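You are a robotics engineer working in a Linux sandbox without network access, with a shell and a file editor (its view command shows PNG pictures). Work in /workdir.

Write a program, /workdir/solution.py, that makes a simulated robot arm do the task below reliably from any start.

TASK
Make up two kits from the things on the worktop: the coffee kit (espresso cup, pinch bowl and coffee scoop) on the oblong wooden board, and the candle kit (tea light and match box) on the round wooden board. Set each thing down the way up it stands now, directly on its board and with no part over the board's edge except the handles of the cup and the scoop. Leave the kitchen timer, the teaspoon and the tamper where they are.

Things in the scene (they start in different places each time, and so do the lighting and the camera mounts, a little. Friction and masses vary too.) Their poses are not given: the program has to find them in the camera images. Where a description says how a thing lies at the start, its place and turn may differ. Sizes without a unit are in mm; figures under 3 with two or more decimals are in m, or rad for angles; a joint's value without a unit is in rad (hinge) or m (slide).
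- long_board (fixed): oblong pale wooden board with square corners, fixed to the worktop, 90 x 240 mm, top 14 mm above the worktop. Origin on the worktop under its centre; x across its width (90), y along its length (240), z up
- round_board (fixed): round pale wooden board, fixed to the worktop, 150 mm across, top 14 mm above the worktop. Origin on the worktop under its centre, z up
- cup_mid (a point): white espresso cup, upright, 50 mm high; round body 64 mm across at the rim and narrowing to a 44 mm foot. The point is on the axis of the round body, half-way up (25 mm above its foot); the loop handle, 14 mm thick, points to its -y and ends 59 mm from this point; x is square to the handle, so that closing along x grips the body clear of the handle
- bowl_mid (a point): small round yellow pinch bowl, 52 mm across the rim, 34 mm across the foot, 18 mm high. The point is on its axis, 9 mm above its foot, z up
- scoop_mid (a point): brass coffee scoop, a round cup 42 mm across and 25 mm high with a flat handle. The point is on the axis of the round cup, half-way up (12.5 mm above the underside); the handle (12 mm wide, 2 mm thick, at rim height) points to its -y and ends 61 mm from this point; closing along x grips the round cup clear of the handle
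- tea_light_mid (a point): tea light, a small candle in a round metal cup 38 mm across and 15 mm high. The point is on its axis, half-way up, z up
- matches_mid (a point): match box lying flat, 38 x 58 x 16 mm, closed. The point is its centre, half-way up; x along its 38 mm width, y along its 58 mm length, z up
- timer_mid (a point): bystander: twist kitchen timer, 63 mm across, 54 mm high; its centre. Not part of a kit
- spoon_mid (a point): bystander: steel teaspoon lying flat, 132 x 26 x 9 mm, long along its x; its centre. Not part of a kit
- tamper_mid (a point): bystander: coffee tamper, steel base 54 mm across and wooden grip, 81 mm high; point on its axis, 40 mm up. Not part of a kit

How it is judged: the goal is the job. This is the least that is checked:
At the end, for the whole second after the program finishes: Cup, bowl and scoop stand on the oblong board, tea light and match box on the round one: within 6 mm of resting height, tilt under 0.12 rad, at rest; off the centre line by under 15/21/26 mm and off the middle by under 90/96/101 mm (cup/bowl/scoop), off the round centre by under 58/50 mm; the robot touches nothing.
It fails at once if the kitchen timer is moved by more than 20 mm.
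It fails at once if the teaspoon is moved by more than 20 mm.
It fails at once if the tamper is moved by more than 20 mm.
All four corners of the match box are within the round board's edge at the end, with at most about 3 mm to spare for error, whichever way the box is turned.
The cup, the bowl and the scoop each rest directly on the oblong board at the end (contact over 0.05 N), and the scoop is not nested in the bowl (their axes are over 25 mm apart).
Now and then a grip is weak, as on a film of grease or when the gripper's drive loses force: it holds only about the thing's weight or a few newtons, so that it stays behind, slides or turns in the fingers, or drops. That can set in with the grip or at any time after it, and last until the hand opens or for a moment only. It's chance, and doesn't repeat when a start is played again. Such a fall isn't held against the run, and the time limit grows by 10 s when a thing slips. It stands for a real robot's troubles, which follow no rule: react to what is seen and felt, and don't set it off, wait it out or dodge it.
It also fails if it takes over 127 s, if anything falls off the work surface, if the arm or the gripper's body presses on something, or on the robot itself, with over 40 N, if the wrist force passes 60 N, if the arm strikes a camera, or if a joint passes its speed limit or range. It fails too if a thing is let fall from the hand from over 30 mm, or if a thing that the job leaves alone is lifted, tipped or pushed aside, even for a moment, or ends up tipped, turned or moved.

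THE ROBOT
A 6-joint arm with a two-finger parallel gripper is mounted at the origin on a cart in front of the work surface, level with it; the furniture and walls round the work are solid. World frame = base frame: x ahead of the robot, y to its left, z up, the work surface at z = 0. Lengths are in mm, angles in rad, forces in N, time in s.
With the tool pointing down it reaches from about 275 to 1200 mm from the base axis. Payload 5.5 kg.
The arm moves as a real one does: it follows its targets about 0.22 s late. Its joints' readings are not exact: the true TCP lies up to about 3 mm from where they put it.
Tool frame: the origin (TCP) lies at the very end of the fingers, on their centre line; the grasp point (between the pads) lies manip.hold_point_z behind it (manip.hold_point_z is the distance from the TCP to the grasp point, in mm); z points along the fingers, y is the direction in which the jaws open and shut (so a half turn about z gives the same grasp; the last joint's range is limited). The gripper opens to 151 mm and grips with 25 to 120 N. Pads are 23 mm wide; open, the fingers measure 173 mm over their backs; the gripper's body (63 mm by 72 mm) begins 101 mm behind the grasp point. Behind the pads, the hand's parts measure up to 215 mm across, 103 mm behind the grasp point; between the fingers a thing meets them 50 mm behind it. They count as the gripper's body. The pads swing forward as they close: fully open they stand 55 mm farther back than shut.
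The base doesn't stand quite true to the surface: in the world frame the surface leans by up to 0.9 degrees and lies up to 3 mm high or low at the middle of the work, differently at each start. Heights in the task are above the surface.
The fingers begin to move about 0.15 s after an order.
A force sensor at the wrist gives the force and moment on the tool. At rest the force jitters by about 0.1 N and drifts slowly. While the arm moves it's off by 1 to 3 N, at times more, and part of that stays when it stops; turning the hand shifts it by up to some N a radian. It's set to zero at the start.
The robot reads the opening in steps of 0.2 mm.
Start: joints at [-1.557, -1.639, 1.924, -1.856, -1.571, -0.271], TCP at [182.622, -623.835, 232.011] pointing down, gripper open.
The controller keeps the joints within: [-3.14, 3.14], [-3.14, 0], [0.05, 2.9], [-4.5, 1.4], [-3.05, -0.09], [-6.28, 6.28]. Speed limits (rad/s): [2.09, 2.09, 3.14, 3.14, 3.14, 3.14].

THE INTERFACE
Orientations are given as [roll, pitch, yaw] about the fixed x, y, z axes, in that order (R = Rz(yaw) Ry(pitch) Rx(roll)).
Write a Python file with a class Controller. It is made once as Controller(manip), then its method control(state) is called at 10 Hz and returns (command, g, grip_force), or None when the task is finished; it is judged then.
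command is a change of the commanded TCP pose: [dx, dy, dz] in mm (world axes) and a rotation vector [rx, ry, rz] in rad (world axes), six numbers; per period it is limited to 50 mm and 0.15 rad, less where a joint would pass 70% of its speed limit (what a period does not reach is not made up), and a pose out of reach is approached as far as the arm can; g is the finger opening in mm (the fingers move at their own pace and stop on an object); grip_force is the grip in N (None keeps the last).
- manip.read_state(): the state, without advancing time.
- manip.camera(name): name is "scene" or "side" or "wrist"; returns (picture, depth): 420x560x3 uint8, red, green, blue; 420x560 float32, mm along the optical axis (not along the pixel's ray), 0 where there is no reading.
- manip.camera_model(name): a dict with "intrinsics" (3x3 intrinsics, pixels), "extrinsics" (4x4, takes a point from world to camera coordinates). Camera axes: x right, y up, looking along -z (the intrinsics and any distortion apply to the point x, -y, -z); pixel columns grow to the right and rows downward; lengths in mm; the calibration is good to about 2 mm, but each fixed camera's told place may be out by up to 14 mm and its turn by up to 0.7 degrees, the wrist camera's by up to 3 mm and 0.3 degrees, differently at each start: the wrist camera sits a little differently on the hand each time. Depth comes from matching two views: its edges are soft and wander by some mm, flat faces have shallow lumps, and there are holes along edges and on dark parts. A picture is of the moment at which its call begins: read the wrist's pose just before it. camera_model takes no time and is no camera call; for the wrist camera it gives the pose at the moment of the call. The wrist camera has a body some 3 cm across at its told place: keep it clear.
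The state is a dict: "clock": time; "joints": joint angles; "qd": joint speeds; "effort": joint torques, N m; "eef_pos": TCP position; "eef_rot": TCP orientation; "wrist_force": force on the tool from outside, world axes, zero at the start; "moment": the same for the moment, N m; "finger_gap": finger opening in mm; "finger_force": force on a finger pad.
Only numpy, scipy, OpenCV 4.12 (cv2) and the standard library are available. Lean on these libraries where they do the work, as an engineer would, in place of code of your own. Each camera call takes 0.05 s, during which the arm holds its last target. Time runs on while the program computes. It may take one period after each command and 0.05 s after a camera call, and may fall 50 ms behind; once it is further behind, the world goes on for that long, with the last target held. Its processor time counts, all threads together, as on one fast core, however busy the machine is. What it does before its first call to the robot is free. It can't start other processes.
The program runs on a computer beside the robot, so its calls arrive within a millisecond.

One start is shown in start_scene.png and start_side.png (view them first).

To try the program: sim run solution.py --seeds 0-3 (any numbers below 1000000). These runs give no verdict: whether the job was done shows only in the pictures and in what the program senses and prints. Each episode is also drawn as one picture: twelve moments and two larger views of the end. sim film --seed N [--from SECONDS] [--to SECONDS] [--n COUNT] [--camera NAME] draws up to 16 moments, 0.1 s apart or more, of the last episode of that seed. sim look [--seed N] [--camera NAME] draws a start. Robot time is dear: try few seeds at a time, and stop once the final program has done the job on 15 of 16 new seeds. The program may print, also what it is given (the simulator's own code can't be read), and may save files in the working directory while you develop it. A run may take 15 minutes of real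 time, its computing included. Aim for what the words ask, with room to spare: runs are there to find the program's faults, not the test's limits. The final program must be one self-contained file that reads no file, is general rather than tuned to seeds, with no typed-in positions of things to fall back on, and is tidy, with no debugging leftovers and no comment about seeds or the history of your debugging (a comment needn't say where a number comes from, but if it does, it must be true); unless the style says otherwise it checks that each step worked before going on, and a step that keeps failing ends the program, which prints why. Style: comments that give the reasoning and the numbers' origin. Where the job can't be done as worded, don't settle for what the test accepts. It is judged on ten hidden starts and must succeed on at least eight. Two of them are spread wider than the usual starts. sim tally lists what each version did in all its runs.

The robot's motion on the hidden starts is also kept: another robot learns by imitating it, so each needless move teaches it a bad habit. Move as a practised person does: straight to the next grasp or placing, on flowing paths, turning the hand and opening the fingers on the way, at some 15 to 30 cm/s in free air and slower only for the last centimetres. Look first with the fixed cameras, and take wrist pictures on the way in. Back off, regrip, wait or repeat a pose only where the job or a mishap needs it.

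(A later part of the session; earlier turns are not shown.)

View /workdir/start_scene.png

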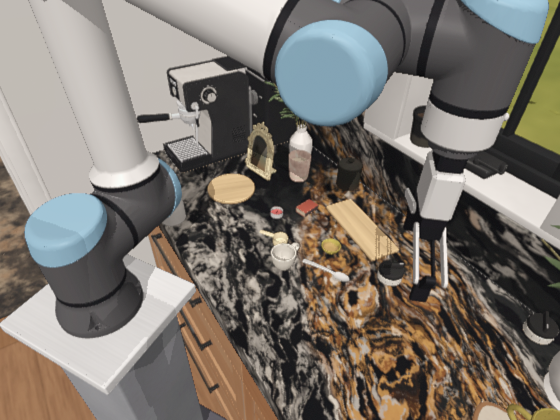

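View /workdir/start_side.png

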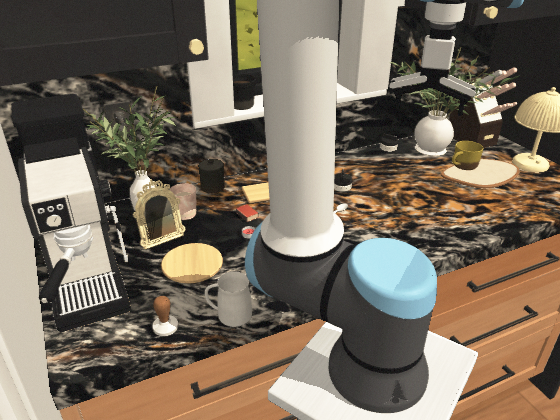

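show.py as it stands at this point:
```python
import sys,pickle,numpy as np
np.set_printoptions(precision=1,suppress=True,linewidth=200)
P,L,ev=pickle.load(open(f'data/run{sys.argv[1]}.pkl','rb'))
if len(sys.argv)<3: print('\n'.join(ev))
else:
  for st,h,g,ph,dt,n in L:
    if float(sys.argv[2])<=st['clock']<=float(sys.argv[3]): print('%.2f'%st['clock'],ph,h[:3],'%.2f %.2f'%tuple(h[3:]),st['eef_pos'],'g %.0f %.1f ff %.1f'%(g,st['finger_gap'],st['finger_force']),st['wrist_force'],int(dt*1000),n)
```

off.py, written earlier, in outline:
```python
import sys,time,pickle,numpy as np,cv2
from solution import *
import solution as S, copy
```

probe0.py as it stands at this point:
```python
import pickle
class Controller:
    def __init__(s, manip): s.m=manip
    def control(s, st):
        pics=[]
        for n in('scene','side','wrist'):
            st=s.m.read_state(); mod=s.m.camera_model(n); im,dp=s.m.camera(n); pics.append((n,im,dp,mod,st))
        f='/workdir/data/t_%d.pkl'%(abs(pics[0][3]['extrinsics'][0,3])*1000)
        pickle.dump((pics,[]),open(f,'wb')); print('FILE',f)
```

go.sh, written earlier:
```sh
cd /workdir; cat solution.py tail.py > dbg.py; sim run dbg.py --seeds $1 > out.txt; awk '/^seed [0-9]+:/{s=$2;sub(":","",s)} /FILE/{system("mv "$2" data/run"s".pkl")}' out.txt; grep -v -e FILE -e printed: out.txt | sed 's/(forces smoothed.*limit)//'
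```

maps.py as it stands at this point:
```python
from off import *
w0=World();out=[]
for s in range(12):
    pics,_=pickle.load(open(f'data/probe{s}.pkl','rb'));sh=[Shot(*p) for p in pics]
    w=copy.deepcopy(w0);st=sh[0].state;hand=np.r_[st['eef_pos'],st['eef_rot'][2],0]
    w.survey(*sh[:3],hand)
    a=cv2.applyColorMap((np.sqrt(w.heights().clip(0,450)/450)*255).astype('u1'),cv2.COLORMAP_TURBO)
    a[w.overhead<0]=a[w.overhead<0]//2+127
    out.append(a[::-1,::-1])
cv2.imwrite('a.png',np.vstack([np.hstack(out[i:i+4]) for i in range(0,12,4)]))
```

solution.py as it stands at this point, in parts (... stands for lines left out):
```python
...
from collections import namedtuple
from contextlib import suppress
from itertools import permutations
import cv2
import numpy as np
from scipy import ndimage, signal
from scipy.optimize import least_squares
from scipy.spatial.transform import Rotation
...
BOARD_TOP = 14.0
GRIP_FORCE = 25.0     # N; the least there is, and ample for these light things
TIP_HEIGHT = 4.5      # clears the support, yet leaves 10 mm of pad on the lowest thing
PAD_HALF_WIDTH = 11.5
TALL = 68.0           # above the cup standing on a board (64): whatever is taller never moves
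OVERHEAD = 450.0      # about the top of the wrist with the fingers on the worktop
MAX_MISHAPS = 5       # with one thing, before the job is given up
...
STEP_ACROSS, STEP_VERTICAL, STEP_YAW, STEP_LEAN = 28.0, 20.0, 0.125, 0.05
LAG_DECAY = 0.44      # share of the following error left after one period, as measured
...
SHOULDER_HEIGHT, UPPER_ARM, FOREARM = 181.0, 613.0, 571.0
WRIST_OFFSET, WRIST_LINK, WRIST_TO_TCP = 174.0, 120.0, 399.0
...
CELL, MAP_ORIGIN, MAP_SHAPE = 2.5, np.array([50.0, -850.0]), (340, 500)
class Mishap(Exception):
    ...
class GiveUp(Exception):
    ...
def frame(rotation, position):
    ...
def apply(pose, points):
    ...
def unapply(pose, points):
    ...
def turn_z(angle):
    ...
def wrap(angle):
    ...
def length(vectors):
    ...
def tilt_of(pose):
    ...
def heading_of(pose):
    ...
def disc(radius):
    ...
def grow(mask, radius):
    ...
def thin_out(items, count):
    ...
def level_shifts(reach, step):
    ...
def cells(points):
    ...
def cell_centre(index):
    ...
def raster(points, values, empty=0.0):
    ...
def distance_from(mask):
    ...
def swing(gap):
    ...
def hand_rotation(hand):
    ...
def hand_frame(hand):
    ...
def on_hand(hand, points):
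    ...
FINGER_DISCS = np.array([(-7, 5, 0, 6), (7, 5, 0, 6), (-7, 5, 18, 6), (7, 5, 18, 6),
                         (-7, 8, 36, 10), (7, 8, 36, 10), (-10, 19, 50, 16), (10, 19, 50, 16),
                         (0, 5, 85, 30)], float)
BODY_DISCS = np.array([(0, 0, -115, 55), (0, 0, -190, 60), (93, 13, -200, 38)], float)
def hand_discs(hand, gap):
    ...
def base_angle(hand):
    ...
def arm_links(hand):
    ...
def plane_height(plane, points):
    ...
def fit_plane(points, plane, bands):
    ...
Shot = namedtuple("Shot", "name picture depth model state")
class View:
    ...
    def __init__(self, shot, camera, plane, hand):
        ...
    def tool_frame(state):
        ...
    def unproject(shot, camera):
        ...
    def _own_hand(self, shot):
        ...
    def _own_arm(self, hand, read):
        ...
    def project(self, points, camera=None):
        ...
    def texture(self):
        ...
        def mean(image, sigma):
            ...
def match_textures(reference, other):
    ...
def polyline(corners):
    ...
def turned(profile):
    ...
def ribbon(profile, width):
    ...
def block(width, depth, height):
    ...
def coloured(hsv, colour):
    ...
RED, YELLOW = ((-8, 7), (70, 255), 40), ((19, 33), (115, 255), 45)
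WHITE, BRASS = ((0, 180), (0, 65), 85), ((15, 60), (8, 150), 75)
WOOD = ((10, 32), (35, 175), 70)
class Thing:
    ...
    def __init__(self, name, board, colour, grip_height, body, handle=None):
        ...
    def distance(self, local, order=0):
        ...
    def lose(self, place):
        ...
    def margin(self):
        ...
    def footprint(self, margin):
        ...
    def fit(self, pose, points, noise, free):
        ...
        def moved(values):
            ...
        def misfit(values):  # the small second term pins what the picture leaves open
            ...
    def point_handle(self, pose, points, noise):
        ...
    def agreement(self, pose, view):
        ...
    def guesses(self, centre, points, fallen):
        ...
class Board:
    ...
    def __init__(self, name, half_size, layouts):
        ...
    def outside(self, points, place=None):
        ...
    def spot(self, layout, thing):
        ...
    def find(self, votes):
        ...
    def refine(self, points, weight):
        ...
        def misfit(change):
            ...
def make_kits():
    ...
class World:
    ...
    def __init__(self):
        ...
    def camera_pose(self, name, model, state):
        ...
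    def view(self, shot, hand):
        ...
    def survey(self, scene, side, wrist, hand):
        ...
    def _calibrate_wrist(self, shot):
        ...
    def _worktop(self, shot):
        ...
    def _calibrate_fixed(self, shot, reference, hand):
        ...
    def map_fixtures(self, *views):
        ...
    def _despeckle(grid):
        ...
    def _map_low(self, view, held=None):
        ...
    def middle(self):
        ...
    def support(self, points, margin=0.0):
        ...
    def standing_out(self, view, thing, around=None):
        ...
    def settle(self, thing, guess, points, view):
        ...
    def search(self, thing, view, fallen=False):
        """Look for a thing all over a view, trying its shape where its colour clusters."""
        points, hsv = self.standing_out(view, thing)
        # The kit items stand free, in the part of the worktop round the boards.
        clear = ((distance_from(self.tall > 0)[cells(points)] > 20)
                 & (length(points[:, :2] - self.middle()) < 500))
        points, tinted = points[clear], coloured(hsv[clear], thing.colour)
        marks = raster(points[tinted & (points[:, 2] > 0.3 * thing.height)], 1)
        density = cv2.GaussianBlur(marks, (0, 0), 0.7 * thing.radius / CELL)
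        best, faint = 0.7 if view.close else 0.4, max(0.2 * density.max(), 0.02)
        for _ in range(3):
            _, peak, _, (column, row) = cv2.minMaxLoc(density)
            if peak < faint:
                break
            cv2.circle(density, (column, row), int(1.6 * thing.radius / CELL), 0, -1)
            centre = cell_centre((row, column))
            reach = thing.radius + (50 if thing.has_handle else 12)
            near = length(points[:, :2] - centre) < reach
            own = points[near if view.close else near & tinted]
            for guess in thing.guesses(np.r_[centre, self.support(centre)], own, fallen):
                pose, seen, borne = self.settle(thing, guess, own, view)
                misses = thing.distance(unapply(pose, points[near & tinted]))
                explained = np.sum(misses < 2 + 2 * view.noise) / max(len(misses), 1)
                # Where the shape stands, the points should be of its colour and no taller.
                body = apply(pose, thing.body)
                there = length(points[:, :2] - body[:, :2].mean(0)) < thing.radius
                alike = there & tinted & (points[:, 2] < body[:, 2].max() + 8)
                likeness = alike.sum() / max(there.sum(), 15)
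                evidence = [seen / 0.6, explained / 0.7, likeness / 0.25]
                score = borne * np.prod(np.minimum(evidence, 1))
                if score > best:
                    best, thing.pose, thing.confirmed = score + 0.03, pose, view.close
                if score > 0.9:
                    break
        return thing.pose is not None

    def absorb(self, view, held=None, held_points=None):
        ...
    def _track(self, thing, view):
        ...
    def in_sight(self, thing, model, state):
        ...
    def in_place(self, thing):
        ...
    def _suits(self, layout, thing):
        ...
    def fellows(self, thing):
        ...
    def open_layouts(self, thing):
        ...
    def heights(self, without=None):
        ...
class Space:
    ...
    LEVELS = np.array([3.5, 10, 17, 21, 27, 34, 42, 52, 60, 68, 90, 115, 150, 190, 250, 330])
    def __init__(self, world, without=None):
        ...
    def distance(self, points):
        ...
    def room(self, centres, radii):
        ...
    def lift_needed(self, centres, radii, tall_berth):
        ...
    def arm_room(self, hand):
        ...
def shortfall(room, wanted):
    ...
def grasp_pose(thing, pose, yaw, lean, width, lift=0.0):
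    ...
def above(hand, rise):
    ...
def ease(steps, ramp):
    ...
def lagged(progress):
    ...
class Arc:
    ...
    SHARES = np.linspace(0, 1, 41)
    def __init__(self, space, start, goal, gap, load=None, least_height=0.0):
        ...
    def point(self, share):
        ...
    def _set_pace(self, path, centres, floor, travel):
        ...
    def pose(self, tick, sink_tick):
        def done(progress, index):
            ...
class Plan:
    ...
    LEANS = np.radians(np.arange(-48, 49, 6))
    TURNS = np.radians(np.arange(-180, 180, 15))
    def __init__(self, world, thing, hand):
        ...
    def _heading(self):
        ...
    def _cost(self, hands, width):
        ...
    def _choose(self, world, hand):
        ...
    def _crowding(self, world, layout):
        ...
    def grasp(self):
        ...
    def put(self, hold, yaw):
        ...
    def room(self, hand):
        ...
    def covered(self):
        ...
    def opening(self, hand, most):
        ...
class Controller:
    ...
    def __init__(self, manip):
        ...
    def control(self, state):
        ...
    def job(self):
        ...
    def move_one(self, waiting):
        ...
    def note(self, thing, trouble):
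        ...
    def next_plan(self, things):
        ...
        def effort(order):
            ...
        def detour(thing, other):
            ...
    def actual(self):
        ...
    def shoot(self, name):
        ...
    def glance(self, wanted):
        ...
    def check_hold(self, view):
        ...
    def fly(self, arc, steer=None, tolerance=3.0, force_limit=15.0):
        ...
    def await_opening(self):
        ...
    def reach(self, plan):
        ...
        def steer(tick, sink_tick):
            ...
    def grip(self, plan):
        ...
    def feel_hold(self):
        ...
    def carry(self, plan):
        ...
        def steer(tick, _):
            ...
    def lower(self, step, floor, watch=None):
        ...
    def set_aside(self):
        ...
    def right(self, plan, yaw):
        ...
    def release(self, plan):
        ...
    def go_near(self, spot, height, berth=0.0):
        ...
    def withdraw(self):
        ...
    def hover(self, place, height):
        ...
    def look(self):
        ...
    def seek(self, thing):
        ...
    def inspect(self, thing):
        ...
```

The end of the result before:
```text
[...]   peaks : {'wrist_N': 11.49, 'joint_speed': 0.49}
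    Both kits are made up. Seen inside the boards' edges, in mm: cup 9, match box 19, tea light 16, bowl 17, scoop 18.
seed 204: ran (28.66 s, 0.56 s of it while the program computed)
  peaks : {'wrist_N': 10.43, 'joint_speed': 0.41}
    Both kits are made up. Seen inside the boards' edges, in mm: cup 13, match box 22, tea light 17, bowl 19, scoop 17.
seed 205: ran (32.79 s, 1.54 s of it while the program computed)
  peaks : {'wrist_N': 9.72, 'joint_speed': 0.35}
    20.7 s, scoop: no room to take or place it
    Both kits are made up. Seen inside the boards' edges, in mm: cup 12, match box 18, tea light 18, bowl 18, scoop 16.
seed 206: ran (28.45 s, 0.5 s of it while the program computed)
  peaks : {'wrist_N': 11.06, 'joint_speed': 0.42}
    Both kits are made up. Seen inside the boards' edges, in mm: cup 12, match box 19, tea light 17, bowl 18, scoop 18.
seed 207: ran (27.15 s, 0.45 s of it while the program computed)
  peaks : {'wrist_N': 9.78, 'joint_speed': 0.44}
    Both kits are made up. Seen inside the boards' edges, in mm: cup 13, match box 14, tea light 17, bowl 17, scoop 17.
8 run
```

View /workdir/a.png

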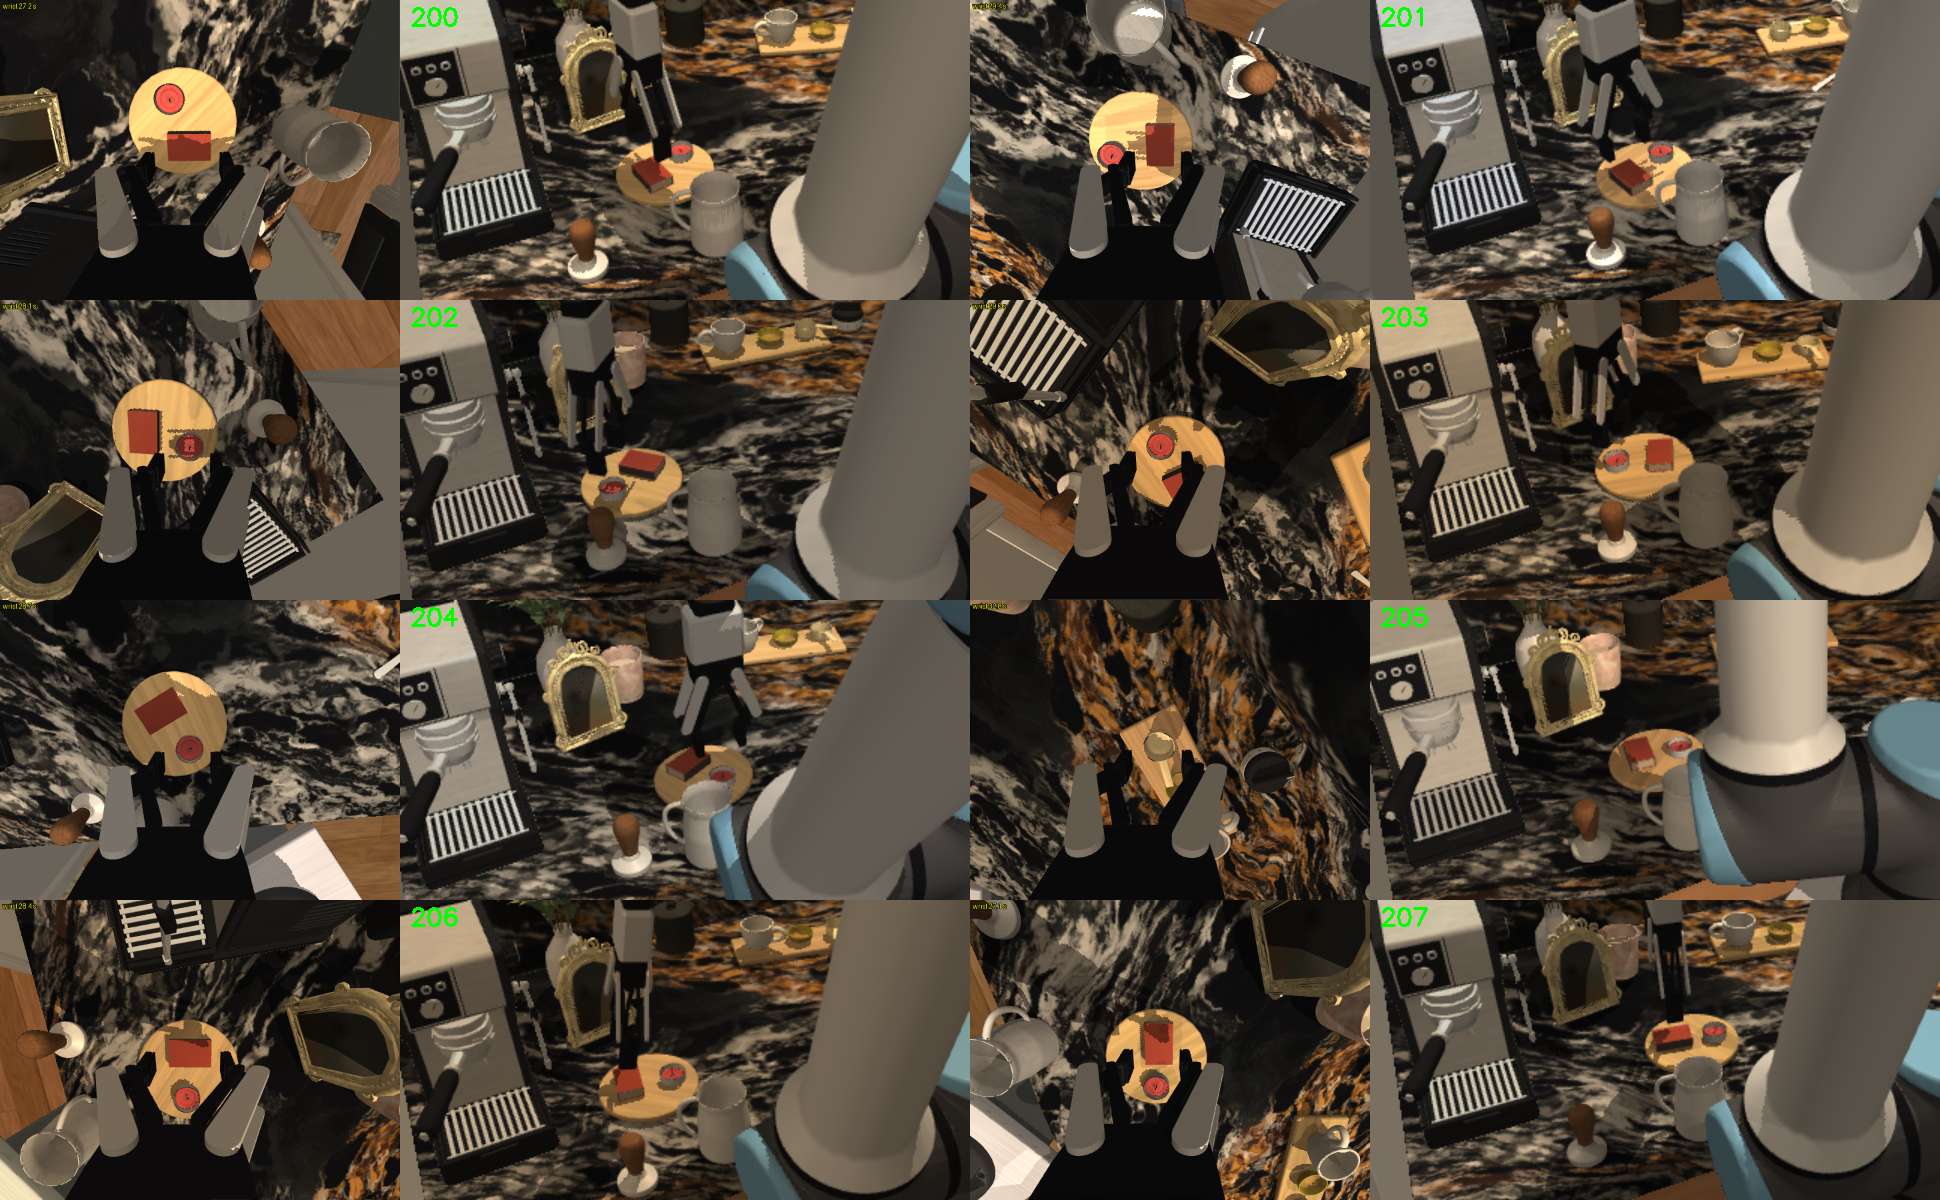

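```bash
cd /workdir; cat >> tail.py <<'E'
    def next_plan(s,things):
        p=super().next_plan(things)
        if p is None:
            w=s.world
            _p.dump(dict(low=w.low,tall=w.tall,over=w.overhead,b=[b.place for b in w.boards],t=[(t.pose,t.confirmed) for t in w.things],hand=s.hand),open('/workdir/data/noplan.pkl','wb'))
        return p
E
bash go.sh 205; python3 show.py 205 | grep -v hold; cat > d4.py <<'E'
from off import *
d=pickle.load(open('data/noplan.pkl','rb'));w=World();w.low,w.tall,w.overhead=d['low'],d['tall'],d['over']
for b,p in zip(w.boards,d['b']):b.place=p
for t,(p,c) in zip(w.things,d['t']):t.pose,t.confirmed=p,c;print(t.name,c,p[:3,3],heading_of(p),tilt_of(p))
p=Plan(w,w.things[4],d['hand']);print(p.workable,getattr(p,'cost',None))
o=[cv2.resize(cv2.applyColorMap((np.sqrt(h.clip(0,150)/150)*255).astype('u1'),cv2.COLORMAP_TURBO)[::-1,::-1][40:280,130:430],None,fx=3,fy=3,interpolation=0) for h in (w.low,w.heights()[0])]
cv2.imwrite('b.png',np.hstack(o))
E
python3 d4.py
```

View /workdir/b.png

```text
seed 205: ran (33.02 s, 1.67 s of it while the program computed)
  peaks : {'wrist_N': 9.13, 'joint_speed': 0.34}
    21.0 s, scoop: no room to take or place it
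    Both kits are made up. Seen inside the boards' edges, in mm: cup 13, match box 17, tea light 18, bowl 18, scoop 16.
    margins cup 13/0.00, match box 17/0.00, tea light 18/0.00, bowl 18/0.00, scoop 16/0.00 | pics 29 slow ticks 10
seed 205 drawn, picture: /workdir/pics/film_85_205.png
1 run
0.0 PLAN bowl [ 344.36 -291.15    0.28   -1.28    0.  ] turn 0.00 endlean 0.00 cost 0.8 room 52.5
3.61   gripped 48.8 [ 336.8  -291.45    0.61   -1.28   -0.  ] [-0.31 -0.    0.61]
5.91   release [ 511.21 -465.06   15.31   -1.28   -0.  ] foot 14.7 F [-1.26  1.39  6.65]
6.21 PLAN cup [ 469.83 -281.56   18.4    -0.75    0.  ] turn 0.00 endlean 0.00 cost 1.2 room 49.0
8.41   gripped 60.9 [ 468.62 -277.63   18.69   -0.77   -0.  ] [-0.28 -0.   18.69]
10.71   release [ 452.06 -520.96   33.18   -0.77   -0.  ] foot 14.5 F [-0.54  1.49  5.36]
11.01 PLAN tea light [ 339.82 -375.      2.21   -0.66    0.  ] turn 0.00 endlean 0.00 cost 2.6 room 39.0
13.16   gripped 35.5 [ 340.22 -375.29    2.53   -0.66   -0.  ] [-0.29 -0.    2.53]
15.86   release [436.35 -84.35  16.22  -0.66  -0.  ] foot 13.7 F [-0.23 -0.46  0.53]
16.16 PLAN match box [ 435.47 -218.37    2.21   -0.68    0.  ] turn 0.00 endlean 0.00 cost 1.3 room 61.0
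18.16   gripped 37.8 [ 432.14 -214.99    2.64   -0.65   -0.  ] [-0.49 -0.    2.64]
20.66   release [479.3  -37.26  16.35  -0.65  -0.  ] foot 13.7 F [-1.3  -0.39  4.6 ]
26.35   sought scoop (array([ 426.8 , -386.16,    0.  ]), np.float64(0.0))
26.35 PLAN scoop [ 426.8  -386.16    1.76    0.27    0.  ] turn 0.00 endlean 0.00 cost 1.0 room 38.0
28.47   gripped 39.6 [ 427.52 -385.63    2.13    0.3    -0.  ] [-0.08 -0.    2.13]
30.57   release [ 564.38 -413.38   16.42    0.3    -0.  ] foot 14.3 F [-1.06  1.1   6.57]
cup True [ 451.73 -520.16   14.  ] 1.0552504573535155 0.0
match box False [480.44 -36.81  14.  ] 0.9061932212066616 0.0
tea light True [436.15 -84.04  14.  ] 0.3012258834319284 0.0
bowl True [ 511.05 -465.2    14.  ] 0.07945335738485985 0.0
scoop True [ 538.74 -571.09   20.58] -1.8188406615803863 1.6672082000862842
False None
```

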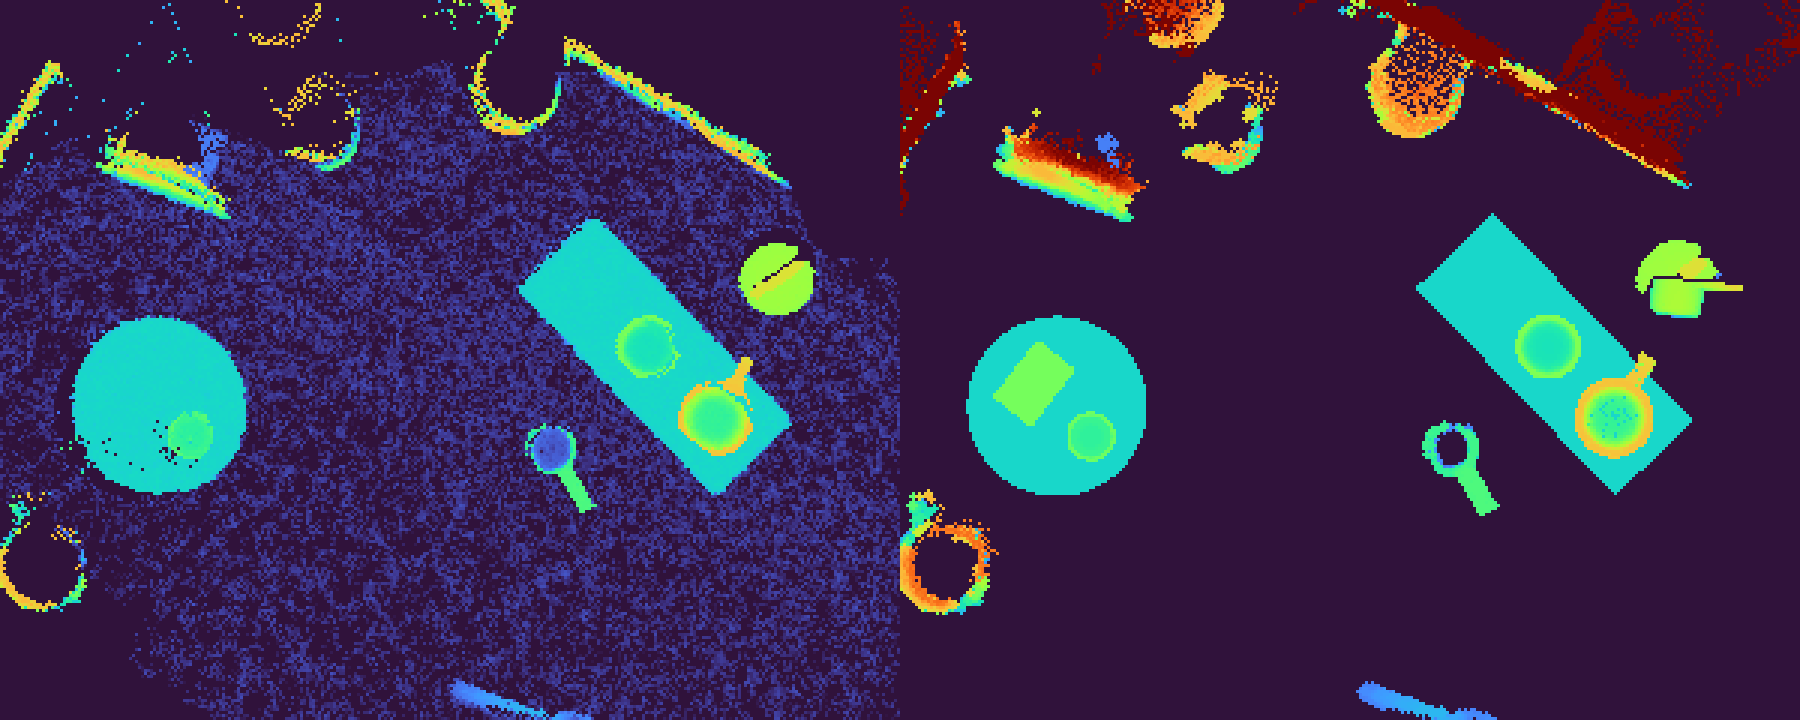

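```bash
cd /workdir; for r in 205 40-55; do sim run probe0.py --seeds $r | awk '/^seed .*ran/{s=$2;sub(":","",s)} /FILE/{system("mv "$2" data/probe"s".pkl")}'; done; sed -n '/    def settle/,/    def in_sight/p' solution.py
sed 's/^                if score > best:/                LOG.append((thing.name,pose[:2,3].round(),round(peak,2),np.array([seen,borne,explained,likeness,score]),np.percentile(hsv[clear][there],[25,50,75],axis=0).T.astype(int).tolist() if there.any() else 0))\n&/; s/^BOARD_TOP = .*/&\nLOG=[]/' solution.py > sol_log.py
cat > d5.py <<'E'
import pickle,copy,sys
from sol_log import *
np.set_printoptions(precision=2,suppress=True,linewidth=200)
w0=World()
for s in [205,37,25,20]+list(range(40,56)):
    pics,_=pickle.load(open(f'data/probe{s}.pkl','rb'));sh=[Shot(*p) for p in pics];LOG.clear()
    w=copy.deepcopy(w0);st=sh[0].state;hand=np.r_[st['eef_pos'],st['eef_rot'][2],0]
    w.survey(*sh[:3],hand)
    for l in LOG:
        if l[0]=='scoop' and (l[3][-1]>.15 or s==205) or (l[0]!='scoop' and .3<l[3][-1]<.6):print(s,*l)
    if s==205: cv2.imwrite('b.png',cv2.resize(sh[0].picture[150:320,170:440,::-1],None,fx=4,fy=4))
E
python3 d5.py
```

View /workdir/b.png

```text
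    def settle(self, thing, guess, points, view):
        """Fit a thing as standing flat, or, if that fits badly up close, as lying any way."""
        pose = guess
        if tilt_of(guess) < 0.5:
            pose = frame(turn_z(heading_of(guess)), [*guess[:2, 3], self.support(guess[:3, 3])])
            pose = thing.fit(pose, points, view.noise, free=False)
            if thing.has_handle:
                pose = thing.point_handle(pose, points, view.noise)
        seen, borne = thing.agreement(pose, view)
        if view.close and borne < 0.82:
            loose = thing.fit(guess, points, view.noise, free=True)
            loose = thing.fit(loose, points, view.noise, free=True)
            loose_seen, loose_borne = thing.agreement(loose, view)
            if loose_borne > borne + 0.1:
                return loose, loose_seen, loose_borne
        return pose, seen, borne

    def search(self, thing, view, fallen=False):
        """Look for a thing all over a view, trying its shape where its colour clusters."""
        points, hsv = self.standing_out(view, thing)
        # The kit items stand free, in the part of the worktop round the boards.
        clear = ((distance_from(self.tall > 0)[cells(points)] > 20)
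                 & (length(points[:, :2] - self.middle()) < 500))
        points, tinted = points[clear], coloured(hsv[clear], thing.colour)
        marks = raster(points[tinted & (points[:, 2] > 0.3 * thing.height)], 1)
        density = cv2.GaussianBlur(marks, (0, 0), 0.7 * thing.radius / CELL)
        best, faint = 0.7 if view.close else 0.4, max(0.2 * density.max(), 0.02)
        for _ in range(3):
            _, peak, _, (column, row) = cv2.minMaxLoc(density)
            if peak < faint:
                break
            cv2.circle(density, (column, row), int(1.6 * thing.radius / CELL), 0, -1)
            centre = cell_centre((row, column))
            reach = thing.radius + (50 if thing.has_handle else 12)
            near = length(points[:, :2] - centre) < reach
            own = points[near if view.close else near & tinted]
            for guess in thing.guesses(np.r_[centre, self.support(centre)], own, fallen):
                pose, seen, borne = self.settle(thing, guess, own, view)
                misses = thing.distance(unapply(pose, points[near & tinted]))
                explained = np.sum(misses < 2 + 2 * view.noise) / max(len(misses), 1)
                # Where the shape stands, the points should be of its colour and no taller.
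                body = apply(pose, thing.body)
                there = length(points[:, :2] - body[:, :2].mean(0)) < thing.radius
                alike = there & tinted & (points[:, 2] < body[:, 2].max() + 8)
                likeness = alike.sum() / max(there.sum(), 15)
                evidence = [seen / 0.6, explained / 0.7, likeness / 0.25]
                score = borne * np.prod(np.minimum(evidence, 1))
                if score > best:
                    best, thing.pose, thing.confirmed = score + 0.03, pose, view.close
                if score > 0.9:
                    break
        return thing.pose is not None

    def absorb(self, view, held=None, held_points=None):
        """Update the map, the boards and the resting things from a wrist view."""
        self.plane, self.last_view = view.plane, view
        resting = [thing for thing in self.things if thing is not held]
        for thing in resting:
            if thing.pose is not None:
                self._track(thing, view)
            if thing.pose is None and held is None:
                self.search(thing, view)
        points = self._map_low(view, held_points)
        for thing in resting:
            if thing.pose is not None:
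                points = points[length(points[:, :2] - thing.pose[:2, 3]) > thing.radius + 4]
        for board in self.boards:
            board.refine(points, 1.0)

    def _track(self, thing, view):
        seen, borne = thing.agreement(thing.pose, view)
        under_hand = length(thing.pose[:2, 3] - view.tool[:2, 3]) < 70
        if seen < (0.45 if under_hand else 0.75):
            return
        if thing.confirmed and borne > 0.75 and not under_hand:
            return
        points, _ = self.standing_out(view, thing, thing.pose[:3, 3])
        pose, seen, borne = self.settle(thing, thing.pose, points, view)
        if borne > 0.7:
            thing.pose, thing.confirmed = pose, True
        elif seen > 0.6 and (borne < 0.5 or under_hand):
            thing.lose(thing.pose[:3, 3])

    def in_sight(self, thing, model, state):
205 cup [ 520. -281.] 0.1 [0.99 0.5  0.55 0.98 0.39] [[17, 17, 17], [30, 32, 34], [206, 226, 234]]
205 match box [ 326. -392.] 0.11 [1.   0.32 0.81 0.61 0.32] [[2, 3, 11], [38, 117, 134], [170, 189, 201]]
205 match box [ 477. -231.] 0.05 [0.88 0.38 0.98 0.84 0.38] [[4, 5, 5], [121, 151, 153], [135, 157, 162]]
205 scoop [ 430. -389.] 0.25 [1.   0.76 0.8  0.99 0.76] [[19, 20, 20], [64, 67, 75], [200, 231, 242]]
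205 scoop [ 429. -389.] 0.24 [1.   0.78 0.77 0.99 0.78] [[19, 20, 20], [64, 67, 77], [193, 230, 240]]
205 scoop [ 557. -578.] 0.16 [0.66 0.83 0.93 0.49 0.83] [[12, 16, 17], [25, 29, 31], [54, 82, 223]]
37 cup [ 464. -388.] 0.1 [0.98 0.42 0.57 0.94 0.34] [[18, 18, 19], [34, 39, 41], [147, 158, 181]]
37 match box [ 483. -235.] 0.08 [1.   0.4  0.95 0.64 0.4 ] [[3, 3, 9], [47, 113, 130], [134, 178, 201]]
37 match box [ 553. -232.] 0.04 [1.   0.46 0.9  0.73 0.46] [[5, 6, 8], [94, 143, 146], [75, 165, 179]]
37 tea light [ 489. -199.] 0.04 [1.   0.57 1.   0.66 0.57] [[3, 3, 10], [44, 112, 130], [131, 182, 201]]
37 bowl [ 502. -144.] 0.04 [1.   0.34 1.   1.   0.34] [[20, 21, 24], [123, 130, 136], [161, 177, 197]]
37 scoop [ 480. -344.] 0.25 [0.89 0.53 0.51 1.   0.39] [[20, 20, 23], [60, 77, 79], [155, 167, 186]]
37 scoop [ 512. -366.] 0.21 [1.   0.37 0.34 0.96 0.18] [[20, 25, 31], [47, 59, 75], [133, 171, 215]]
37 scoop [ 393. -551.] 0.2 [0.92 0.5  0.55 0.22 0.35] [[14, 14, 15], [65, 71, 78], [74, 80, 83]]
37 scoop [415.  14.] 0.14 [0.62 0.41 0.64 0.95 0.37] [[17, 22, 23], [91, 97, 99], [218, 251, 251]]
37 scoop [93. -1.] 0.12 [0.44 0.46 0.82 0.93 0.34] [[16, 18, 18], [25, 26, 26], [164, 170, 170]]
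37 scoop [ 481. -344.] 0.4 [0.63 0.75 0.73 0.96 0.75] [[20, 20, 21], [98, 102, 104], [133, 142, 157]]
37 scoop [ 480. -344.] 0.27 [0.63 0.79 0.76 0.96 0.79] [[20, 20, 21], [98, 102, 104], [134, 143, 157]]
25 match box [ 517. -207.] 0.04 [1.   0.45 0.96 0.96 0.45] [[5, 5, 5], [144, 153, 155], [119, 136, 150]]
25 bowl [ 426. -234.] 0.05 [0.94 0.32 0.98 0.95 0.32] [[20, 23, 23], [139, 143, 145], [126, 132, 142]]
25 scoop [ 546. -323.] 0.22 [0.98 0.63 0.7  1.   0.62] [[19, 19, 20], [81, 82, 84], [151, 165, 175]]
25 scoop [ 546. -322.] 0.21 [0.98 0.61 0.75 1.   0.61] [[19, 19, 20], [81, 82, 84], [151, 165, 175]]
25 scoop [ 339. -614.] 0.13 [0.71 0.51 0.73 0.19 0.39] [[15, 17, 20], [18, 28, 37], [32, 43, 58]]
20 cup [ 51. -51.] 0.15 [0.55 0.49 0.72 0.76 0.44] [[10, 13, 18], [13, 15, 17], [86, 93, 101]]
20 match box [ 358. -381.] 0.06 [1.   0.56 0.99 0.68 0.56] [[5, 5, 10], [120, 148, 149], [154, 166, 171]]
20 scoop [ 374. -334.] 0.26 [0.95 0.66 0.77 1.   0.66] [[20, 20, 21], [68, 77, 78], [148, 156, 218]]
20 scoop [ 374. -334.] 0.19 [0.97 0.66 0.84 1.   0.66] [[20, 20, 21], [68, 77, 78], [148, 156, 218]]
20 scoop [ 407. -322.] 0.18 [0.94 0.34 0.4  1.   0.2 ] [[20, 20, 20], [77, 78, 79], [148, 150, 151]]
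40 cup [ 318. -346.] 0.19 [0.97 0.42 0.54 0.98 0.32] [[18, 18, 19], [31, 37, 39], [124, 144, 204]]
40 cup [ 364. -303.] 0.09 [0.98 0.44 0.6  0.98 0.37] [[18, 19, 19], [32, 35, 37], [147, 161, 192]]
40 bowl [ 503. -289.] 0.06 [1.   0.37 0.89 0.84 0.37] [[22, 24, 24], [129, 139, 142], [160, 167, 172]]
40 scoop [ 401. -165.] 0.27 [0.98 0.69 0.71 1.   0.69] [[20, 20, 22], [70, 78, 80], [152, 165, 183]]
40 scoop [ 421. -180.] 0.2 [1.   0.45 0.44 1.   0.29] [[20, 21, 26], [44, 51, 74], [171, 194, 229]]
40 scoop [ 401. -160.] 0.13 [1.   0.62 0.73 1.   0.62] [[20, 20, 22], [65, 77, 79], [158, 167, 184]]
41 match box [ 402. -179.] 0.1 [0.99 0.36 0.91 0.66 0.36] [[2, 3, 9], [48, 110, 133], [136, 179, 206]]
41 match box [ 369. -281.] 0.06 [0.96 0.41 0.91 0.93 0.41] [[5, 5, 6], [137, 151, 152], [177, 184, 185]]
41 bowl [ 440. -321.] 0.06 [1.   0.43 0.88 0.81 0.43] [[19, 22, 23], [131, 140, 143], [150, 156, 173]]
41 scoop [ 468. -206.] 0.22 [1.   0.68 0.72 1.   0.68] [[19, 19, 20], [80, 83, 85], [144, 159, 181]]
41 scoop [ 467. -206.] 0.19 [1.   0.67 0.64 0.99 0.61] [[19, 19, 20], [80, 83, 85], [143, 158, 181]]
41 scoop [ 395. -603.] 0.12 [0.95 0.46 0.92 0.19 0.34] [[15, 17, 18], [26, 31, 36], [42, 57, 59]]
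42 match box [ 602. -282.] 0.04 [0.98 0.36 0.92 0.91 0.36] [[5, 5, 6], [138, 147, 148], [181, 197, 198]]
42 bowl [ 429. -406.] 0.06 [1.   0.4  0.96 0.87 0.4 ] [[20, 22, 23], [125, 135, 140], [138, 145, 166]]
42 scoop [ 341. -322.] 0.33 [1.   0.74 0.76 1.   0.74] [[20, 20, 23], [58, 74, 76], [158, 168, 205]]
42 scoop [ 340. -323.] 0.21 [0.99 0.73 0.81 1.   0.73] [[20, 20, 23], [58, 74, 76], [158, 168, 205]]
42 scoop [ 370. -310.] 0.16 [0.98 0.49 0.47 0.99 0.33] [[20, 20, 29], [36, 63, 75], [165, 170, 219]]
43 cup [ 460. -320.] 0.11 [0.99 0.57 0.55 0.86 0.44] [[17, 17, 18], [48, 53, 59], [153, 175, 196]]
43 match box [ 344. -452.] 0.14 [1.   0.4  0.93 0.63 0.4 ] [[4, 4, 12], [78, 131, 139], [143, 188, 209]]
43 match box [ 431. -200.] 0.05 [1.   0.42 0.96 0.84 0.42] [[6, 6, 7], [136, 152, 153], [170, 181, 183]]
43 bowl [463. -72.] 0.06 [0.99 0.33 0.93 0.84 0.33] [[21, 22, 23], [135, 141, 143], [166, 172, 178]]
43 scoop [ 42. -66.] 0.29 [0.63 0.52 0.53 0.48 0.4 ] [[18, 18, 18], [36, 38, 39], [82, 85, 87]]
43 scoop [ 501. -209.] 0.28 [0.99 0.72 0.73 1.   0.72] [[19, 20, 24], [69, 87, 89], [172, 187, 202]]
43 scoop [ 515. -236.] 0.19 [1.   0.43 0.34 0.77 0.21] [[19, 26, 30], [60, 74, 78], [84, 159, 210]]
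44 cup [ 398. -368.] 0.18 [0.92 0.57 0.64 0.92 0.52] [[17, 18, 18], [41, 44, 45], [149, 157, 175]]
44 match box [ 415. -280.] 0.1 [1.   0.31 0.8  0.69 0.31] [[3, 3, 8], [53, 119, 133], [153, 171, 210]]
44 scoop [ 488. -224.] 0.21 [0.95 0.69 0.78 1.   0.69] [[19, 20, 20], [82, 84, 84], [154, 162, 173]]
44 scoop [ 488. -225.] 0.17 [0.94 0.7  0.75 1.   0.7 ] [[19, 20, 20], [82, 84, 84], [153, 161, 174]]
44 scoop [ 275. -631.] 0.16 [0.9  0.46 0.79 0.18 0.33] [[15, 17, 18], [28, 33, 38], [42, 60, 62]]
45 match box [ 465. -198.] 0.04 [0.98 0.41 0.86 0.89 0.41] [[5, 5, 6], [125, 145, 146], [140, 200, 202]]
45 scoop [ 518. -146.] 0.27 [0.92 0.65 0.7  1.   0.65] [[19, 20, 20], [74, 76, 77], [193, 198, 204]]
45 scoop [549. 177.] 0.14 [0.98 0.38 0.47 0.31 0.26] [[8, 19, 96], [9, 14, 16], [43, 57, 140]]
45 scoop [ 541. -124.] 0.14 [0.91 0.51 0.43 0.96 0.31] [[19, 20, 20], [71, 75, 76], [171, 201, 205]]
46 match box [ 355. -303.] 0.12 [0.97 0.44 0.8  0.62 0.44] [[3, 3, 15], [47, 113, 134], [138, 183, 207]]
46 match box [ 398. -239.] 0.05 [1.   0.5  0.85 0.7  0.5 ] [[6, 6, 9], [107, 147, 149], [148, 186, 188]]
46 bowl [ 525. -290.] 0.06 [0.98 0.37 0.88 0.88 0.37] [[21, 22, 23], [131, 137, 142], [136, 153, 172]]
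46 scoop [ 464. -357.] 0.31 [0.95 0.77 0.71 0.99 0.77] [[19, 20, 24], [61, 80, 84], [169, 186, 201]]
46 scoop [ 462. -354.] 0.21 [0.95 0.79 0.63 0.99 0.71] [[19, 20, 25], [58, 79, 83], [170, 189, 205]]
46 scoop [ 407. -592.] 0.17 [0.96 0.47 0.76 0.22 0.42] [[14, 16, 17], [51, 57, 64], [62, 71, 80]]
47 match box [ 515. -211.] 0.09 [0.99 0.54 0.77 0.78 0.54] [[3, 5, 6], [86, 128, 143], [120, 162, 177]]
47 bowl [ 314. -274.] 0.05 [0.98 0.42 0.98 0.68 0.42] [[24, 24, 25], [97, 134, 138], [141, 154, 160]]
47 scoop [ 423. -247.] 0.23 [0.98 0.74 0.72 1.   0.74] [[20, 21, 22], [60, 71, 73], [150, 164, 181]]
47 scoop [ 423. -247.] 0.17 [0.98 0.73 0.8  1.   0.73] [[20, 21, 22], [60, 70, 73], [152, 164, 182]]
47 scoop [ 411. -268.] 0.13 [1.   0.37 0.4  0.96 0.22] [[21, 26, 28], [46, 55, 71], [138, 174, 229]]
48 match box [ 484. -186.] 0.04 [0.99 0.37 0.89 0.72 0.37] [[6, 6, 8], [130, 145, 146], [143, 195, 195]]
48 tea light [ 432. -148.] 0.05 [0.96 0.45 1.   0.95 0.45] [[4, 4, 4], [127, 133, 134], [187, 214, 222]]
48 scoop [ 384. -215.] 0.28 [0.98 0.8  0.75 1.   0.8 ] [[19, 19, 23], [75, 89, 91], [153, 161, 195]]
48 scoop [ 349. -210.] 0.21 [0.99 0.5  0.42 1.   0.3 ] [[19, 29, 32], [51, 62, 90], [147, 203, 242]]
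49 match box [ 321. -350.] 0.13 [1.   0.37 0.91 0.68 0.37] [[2, 2, 5], [51, 123, 131], [128, 180, 200]]
49 match box [ 381. -212.] 0.05 [1.   0.43 0.94 0.75 0.43] [[5, 5, 7], [106, 143, 148], [112, 174, 177]]
49 scoop [ 433. -352.] 0.24 [0.94 0.67 0.82 1.   0.67] [[20, 20, 21], [71, 74, 76], [151, 166, 176]]
49 scoop [ 433. -352.] 0.2 [0.97 0.68 0.81 1.   0.68] [[20, 20, 21], [70, 74, 76], [151, 166, 177]]
49 scoop [ 432. -351.] 0.13 [0.93 0.7  0.8  1.   0.7 ] [[20, 20, 21], [71, 74, 76], [150, 166, 176]]
50 match box [ 408. -218.] 0.1 [1.   0.41 0.87 0.42 0.41] [[3, 11, 17], [49, 64, 124], [153, 194, 214]]
50 match box [ 536. -238.] 0.04 [0.99 0.4  0.93 0.9  0.4 ] [[6, 6, 6], [137, 142, 143], [174, 186, 189]]
50 scoop [ 346. -259.] 0.27 [0.95 0.75 0.77 1.   0.75] [[19, 19, 20], [73, 78, 80], [155, 163, 198]]
50 scoop [ 377. -252.] 0.18 [0.96 0.53 0.43 1.   0.33] [[19, 20, 21], [58, 74, 79], [160, 186, 252]]
50 scoop [ 345. -259.] 0.17 [0.95 0.75 0.86 1.   0.75] [[19, 19, 20], [73, 78, 80], [155, 162, 197]]
51 match box [ 383. -503.] 0.14 [1.   0.34 0.8  0.77 0.34] [[3, 4, 5], [90, 132, 136], [151, 207, 220]]
51 match box [ 377. -426.] 0.05 [1.   0.37 0.79 0.84 0.37] [[6, 6, 6], [142, 152, 153], [183, 195, 198]]
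51 scoop [ 525. -185.] 0.26 [0.93 0.73 0.74 1.   0.73] [[19, 19, 24], [67, 85, 89], [163, 185, 195]]
51 scoop [ 525. -183.] 0.17 [0.94 0.71 0.8  1.   0.71] [[19, 19, 23], [67, 85, 89], [166, 185, 194]]
51 scoop [ 555. -202.] 0.15 [0.95 0.45 0.33 0.69 0.21] [[16, 19, 29], [52, 72, 83], [54, 167, 195]]
52 bowl [ 450. -339.] 0.06 [1.   0.36 0.9  0.87 0.36] [[20, 22, 23], [135, 141, 144], [158, 164, 173]]
52 scoop [ 315. -360.] 0.3 [1.   0.76 0.78 1.   0.76] [[20, 20, 20], [75, 76, 79], [195, 204, 211]]
52 scoop [ 327. -377.] 0.24 [1.   0.56 0.47 0.92 0.38] [[19, 20, 20], [72, 77, 83], [170, 200, 225]]
52 scoop [ 317. -358.] 0.16 [0.98 0.79 0.84 1.   0.79] [[20, 20, 20], [74, 76, 79], [194, 204, 212]]
53 match box [ 460. -489.] 0.11 [0.98 0.3  0.82 0.77 0.3 ] [[2, 3, 4], [80, 128, 133], [153, 196, 209]]
53 match box [ 427. -439.] 0.05 [0.99 0.32 0.88 0.97 0.32] [[5, 5, 6], [149, 150, 151], [185, 187, 188]]
53 bowl [ 473. -159.] 0.06 [0.89 0.33 0.8  1.   0.33] [[21, 23, 23], [132, 139, 142], [138, 167, 171]]
53 bowl [ 511. -225.] 0.05 [0.99 0.34 0.91 0.78 0.34] [[22, 23, 24], [119, 138, 143], [97, 142, 152]]
53 scoop [ 333. -400.] 0.27 [0.99 0.69 0.8  1.   0.69] [[19, 20, 20], [67, 78, 80], [165, 181, 230]]
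53 scoop [ 332. -408.] 0.21 [0.99 0.61 0.67 0.99 0.58] [[19, 20, 20], [62, 76, 81], [163, 200, 251]]
53 scoop [ 431. -582.] 0.15 [0.85 0.54 0.78 0.21 0.46] [[12, 15, 18], [22, 26, 32], [42, 57, 58]]
54 cup [ 539. -413.] 0.16 [0.98 0.44 0.6  0.91 0.38] [[19, 19, 21], [32, 39, 41], [124, 145, 192]]
54 cup [545. 197.] 0.09 [0.79 0.43 0.84 0.39 0.43] [[20, 80, 105], [7, 11, 21], [31, 49, 137]]
54 match box [ 271. -360.] 0.14 [0.96 0.34 0.77 0.72 0.34] [[2, 3, 7], [61, 128, 134], [137, 195, 213]]
54 bowl [ 306. -291.] 0.08 [0.97 0.36 0.73 0.94 0.36] [[20, 21, 22], [124, 131, 140], [158, 187, 204]]
54 bowl [ 340. -291.] 0.06 [0.99 0.44 0.95 0.95 0.44] [[21, 22, 23], [125, 135, 140], [159, 167, 186]]
54 scoop [ 484. -140.] 0.26 [0.96 0.74 0.73 1.   0.74] [[20, 20, 22], [70, 80, 81], [156, 169, 183]]
54 scoop [ 492. -175.] 0.19 [0.99 0.47 0.4  0.95 0.27] [[22, 30, 32], [48, 54, 72], [147, 191, 227]]
54 scoop [ 412. -583.] 0.13 [0.95 0.49 0.78 0.22 0.44] [[15, 18, 20], [26, 31, 36], [40, 55, 58]]
55 match box [ 569. -252.] 0.04 [0.99 0.53 0.92 0.98 0.53] [[5, 6, 6], [137, 146, 147], [176, 189, 191]]
55 tea light [ 526. -361.] 0.05 [1.   0.57 1.   0.72 0.57] [[3, 4, 8], [73, 123, 129], [136, 172, 210]]
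55 bowl [ 382. -274.] 0.05 [1.   0.38 1.   0.78 0.38] [[19, 21, 22], [120, 130, 134], [118, 167, 189]]
55 scoop [ 308. -362.] 0.29 [0.96 0.7  0.79 1.   0.7 ] [[19, 19, 22], [70, 81, 82], [155, 165, 195]]
55 scoop [ 308. -362.] 0.2 [0.96 0.72 0.84 1.   0.72] [[19, 19, 21], [71, 81, 82], [155, 164, 194]]
55 scoop [ 341. -349.] 0.17 [1.   0.43 0.44 1.   0.27] [[19, 22, 28], [46, 64, 80], [164, 186, 241]]
```

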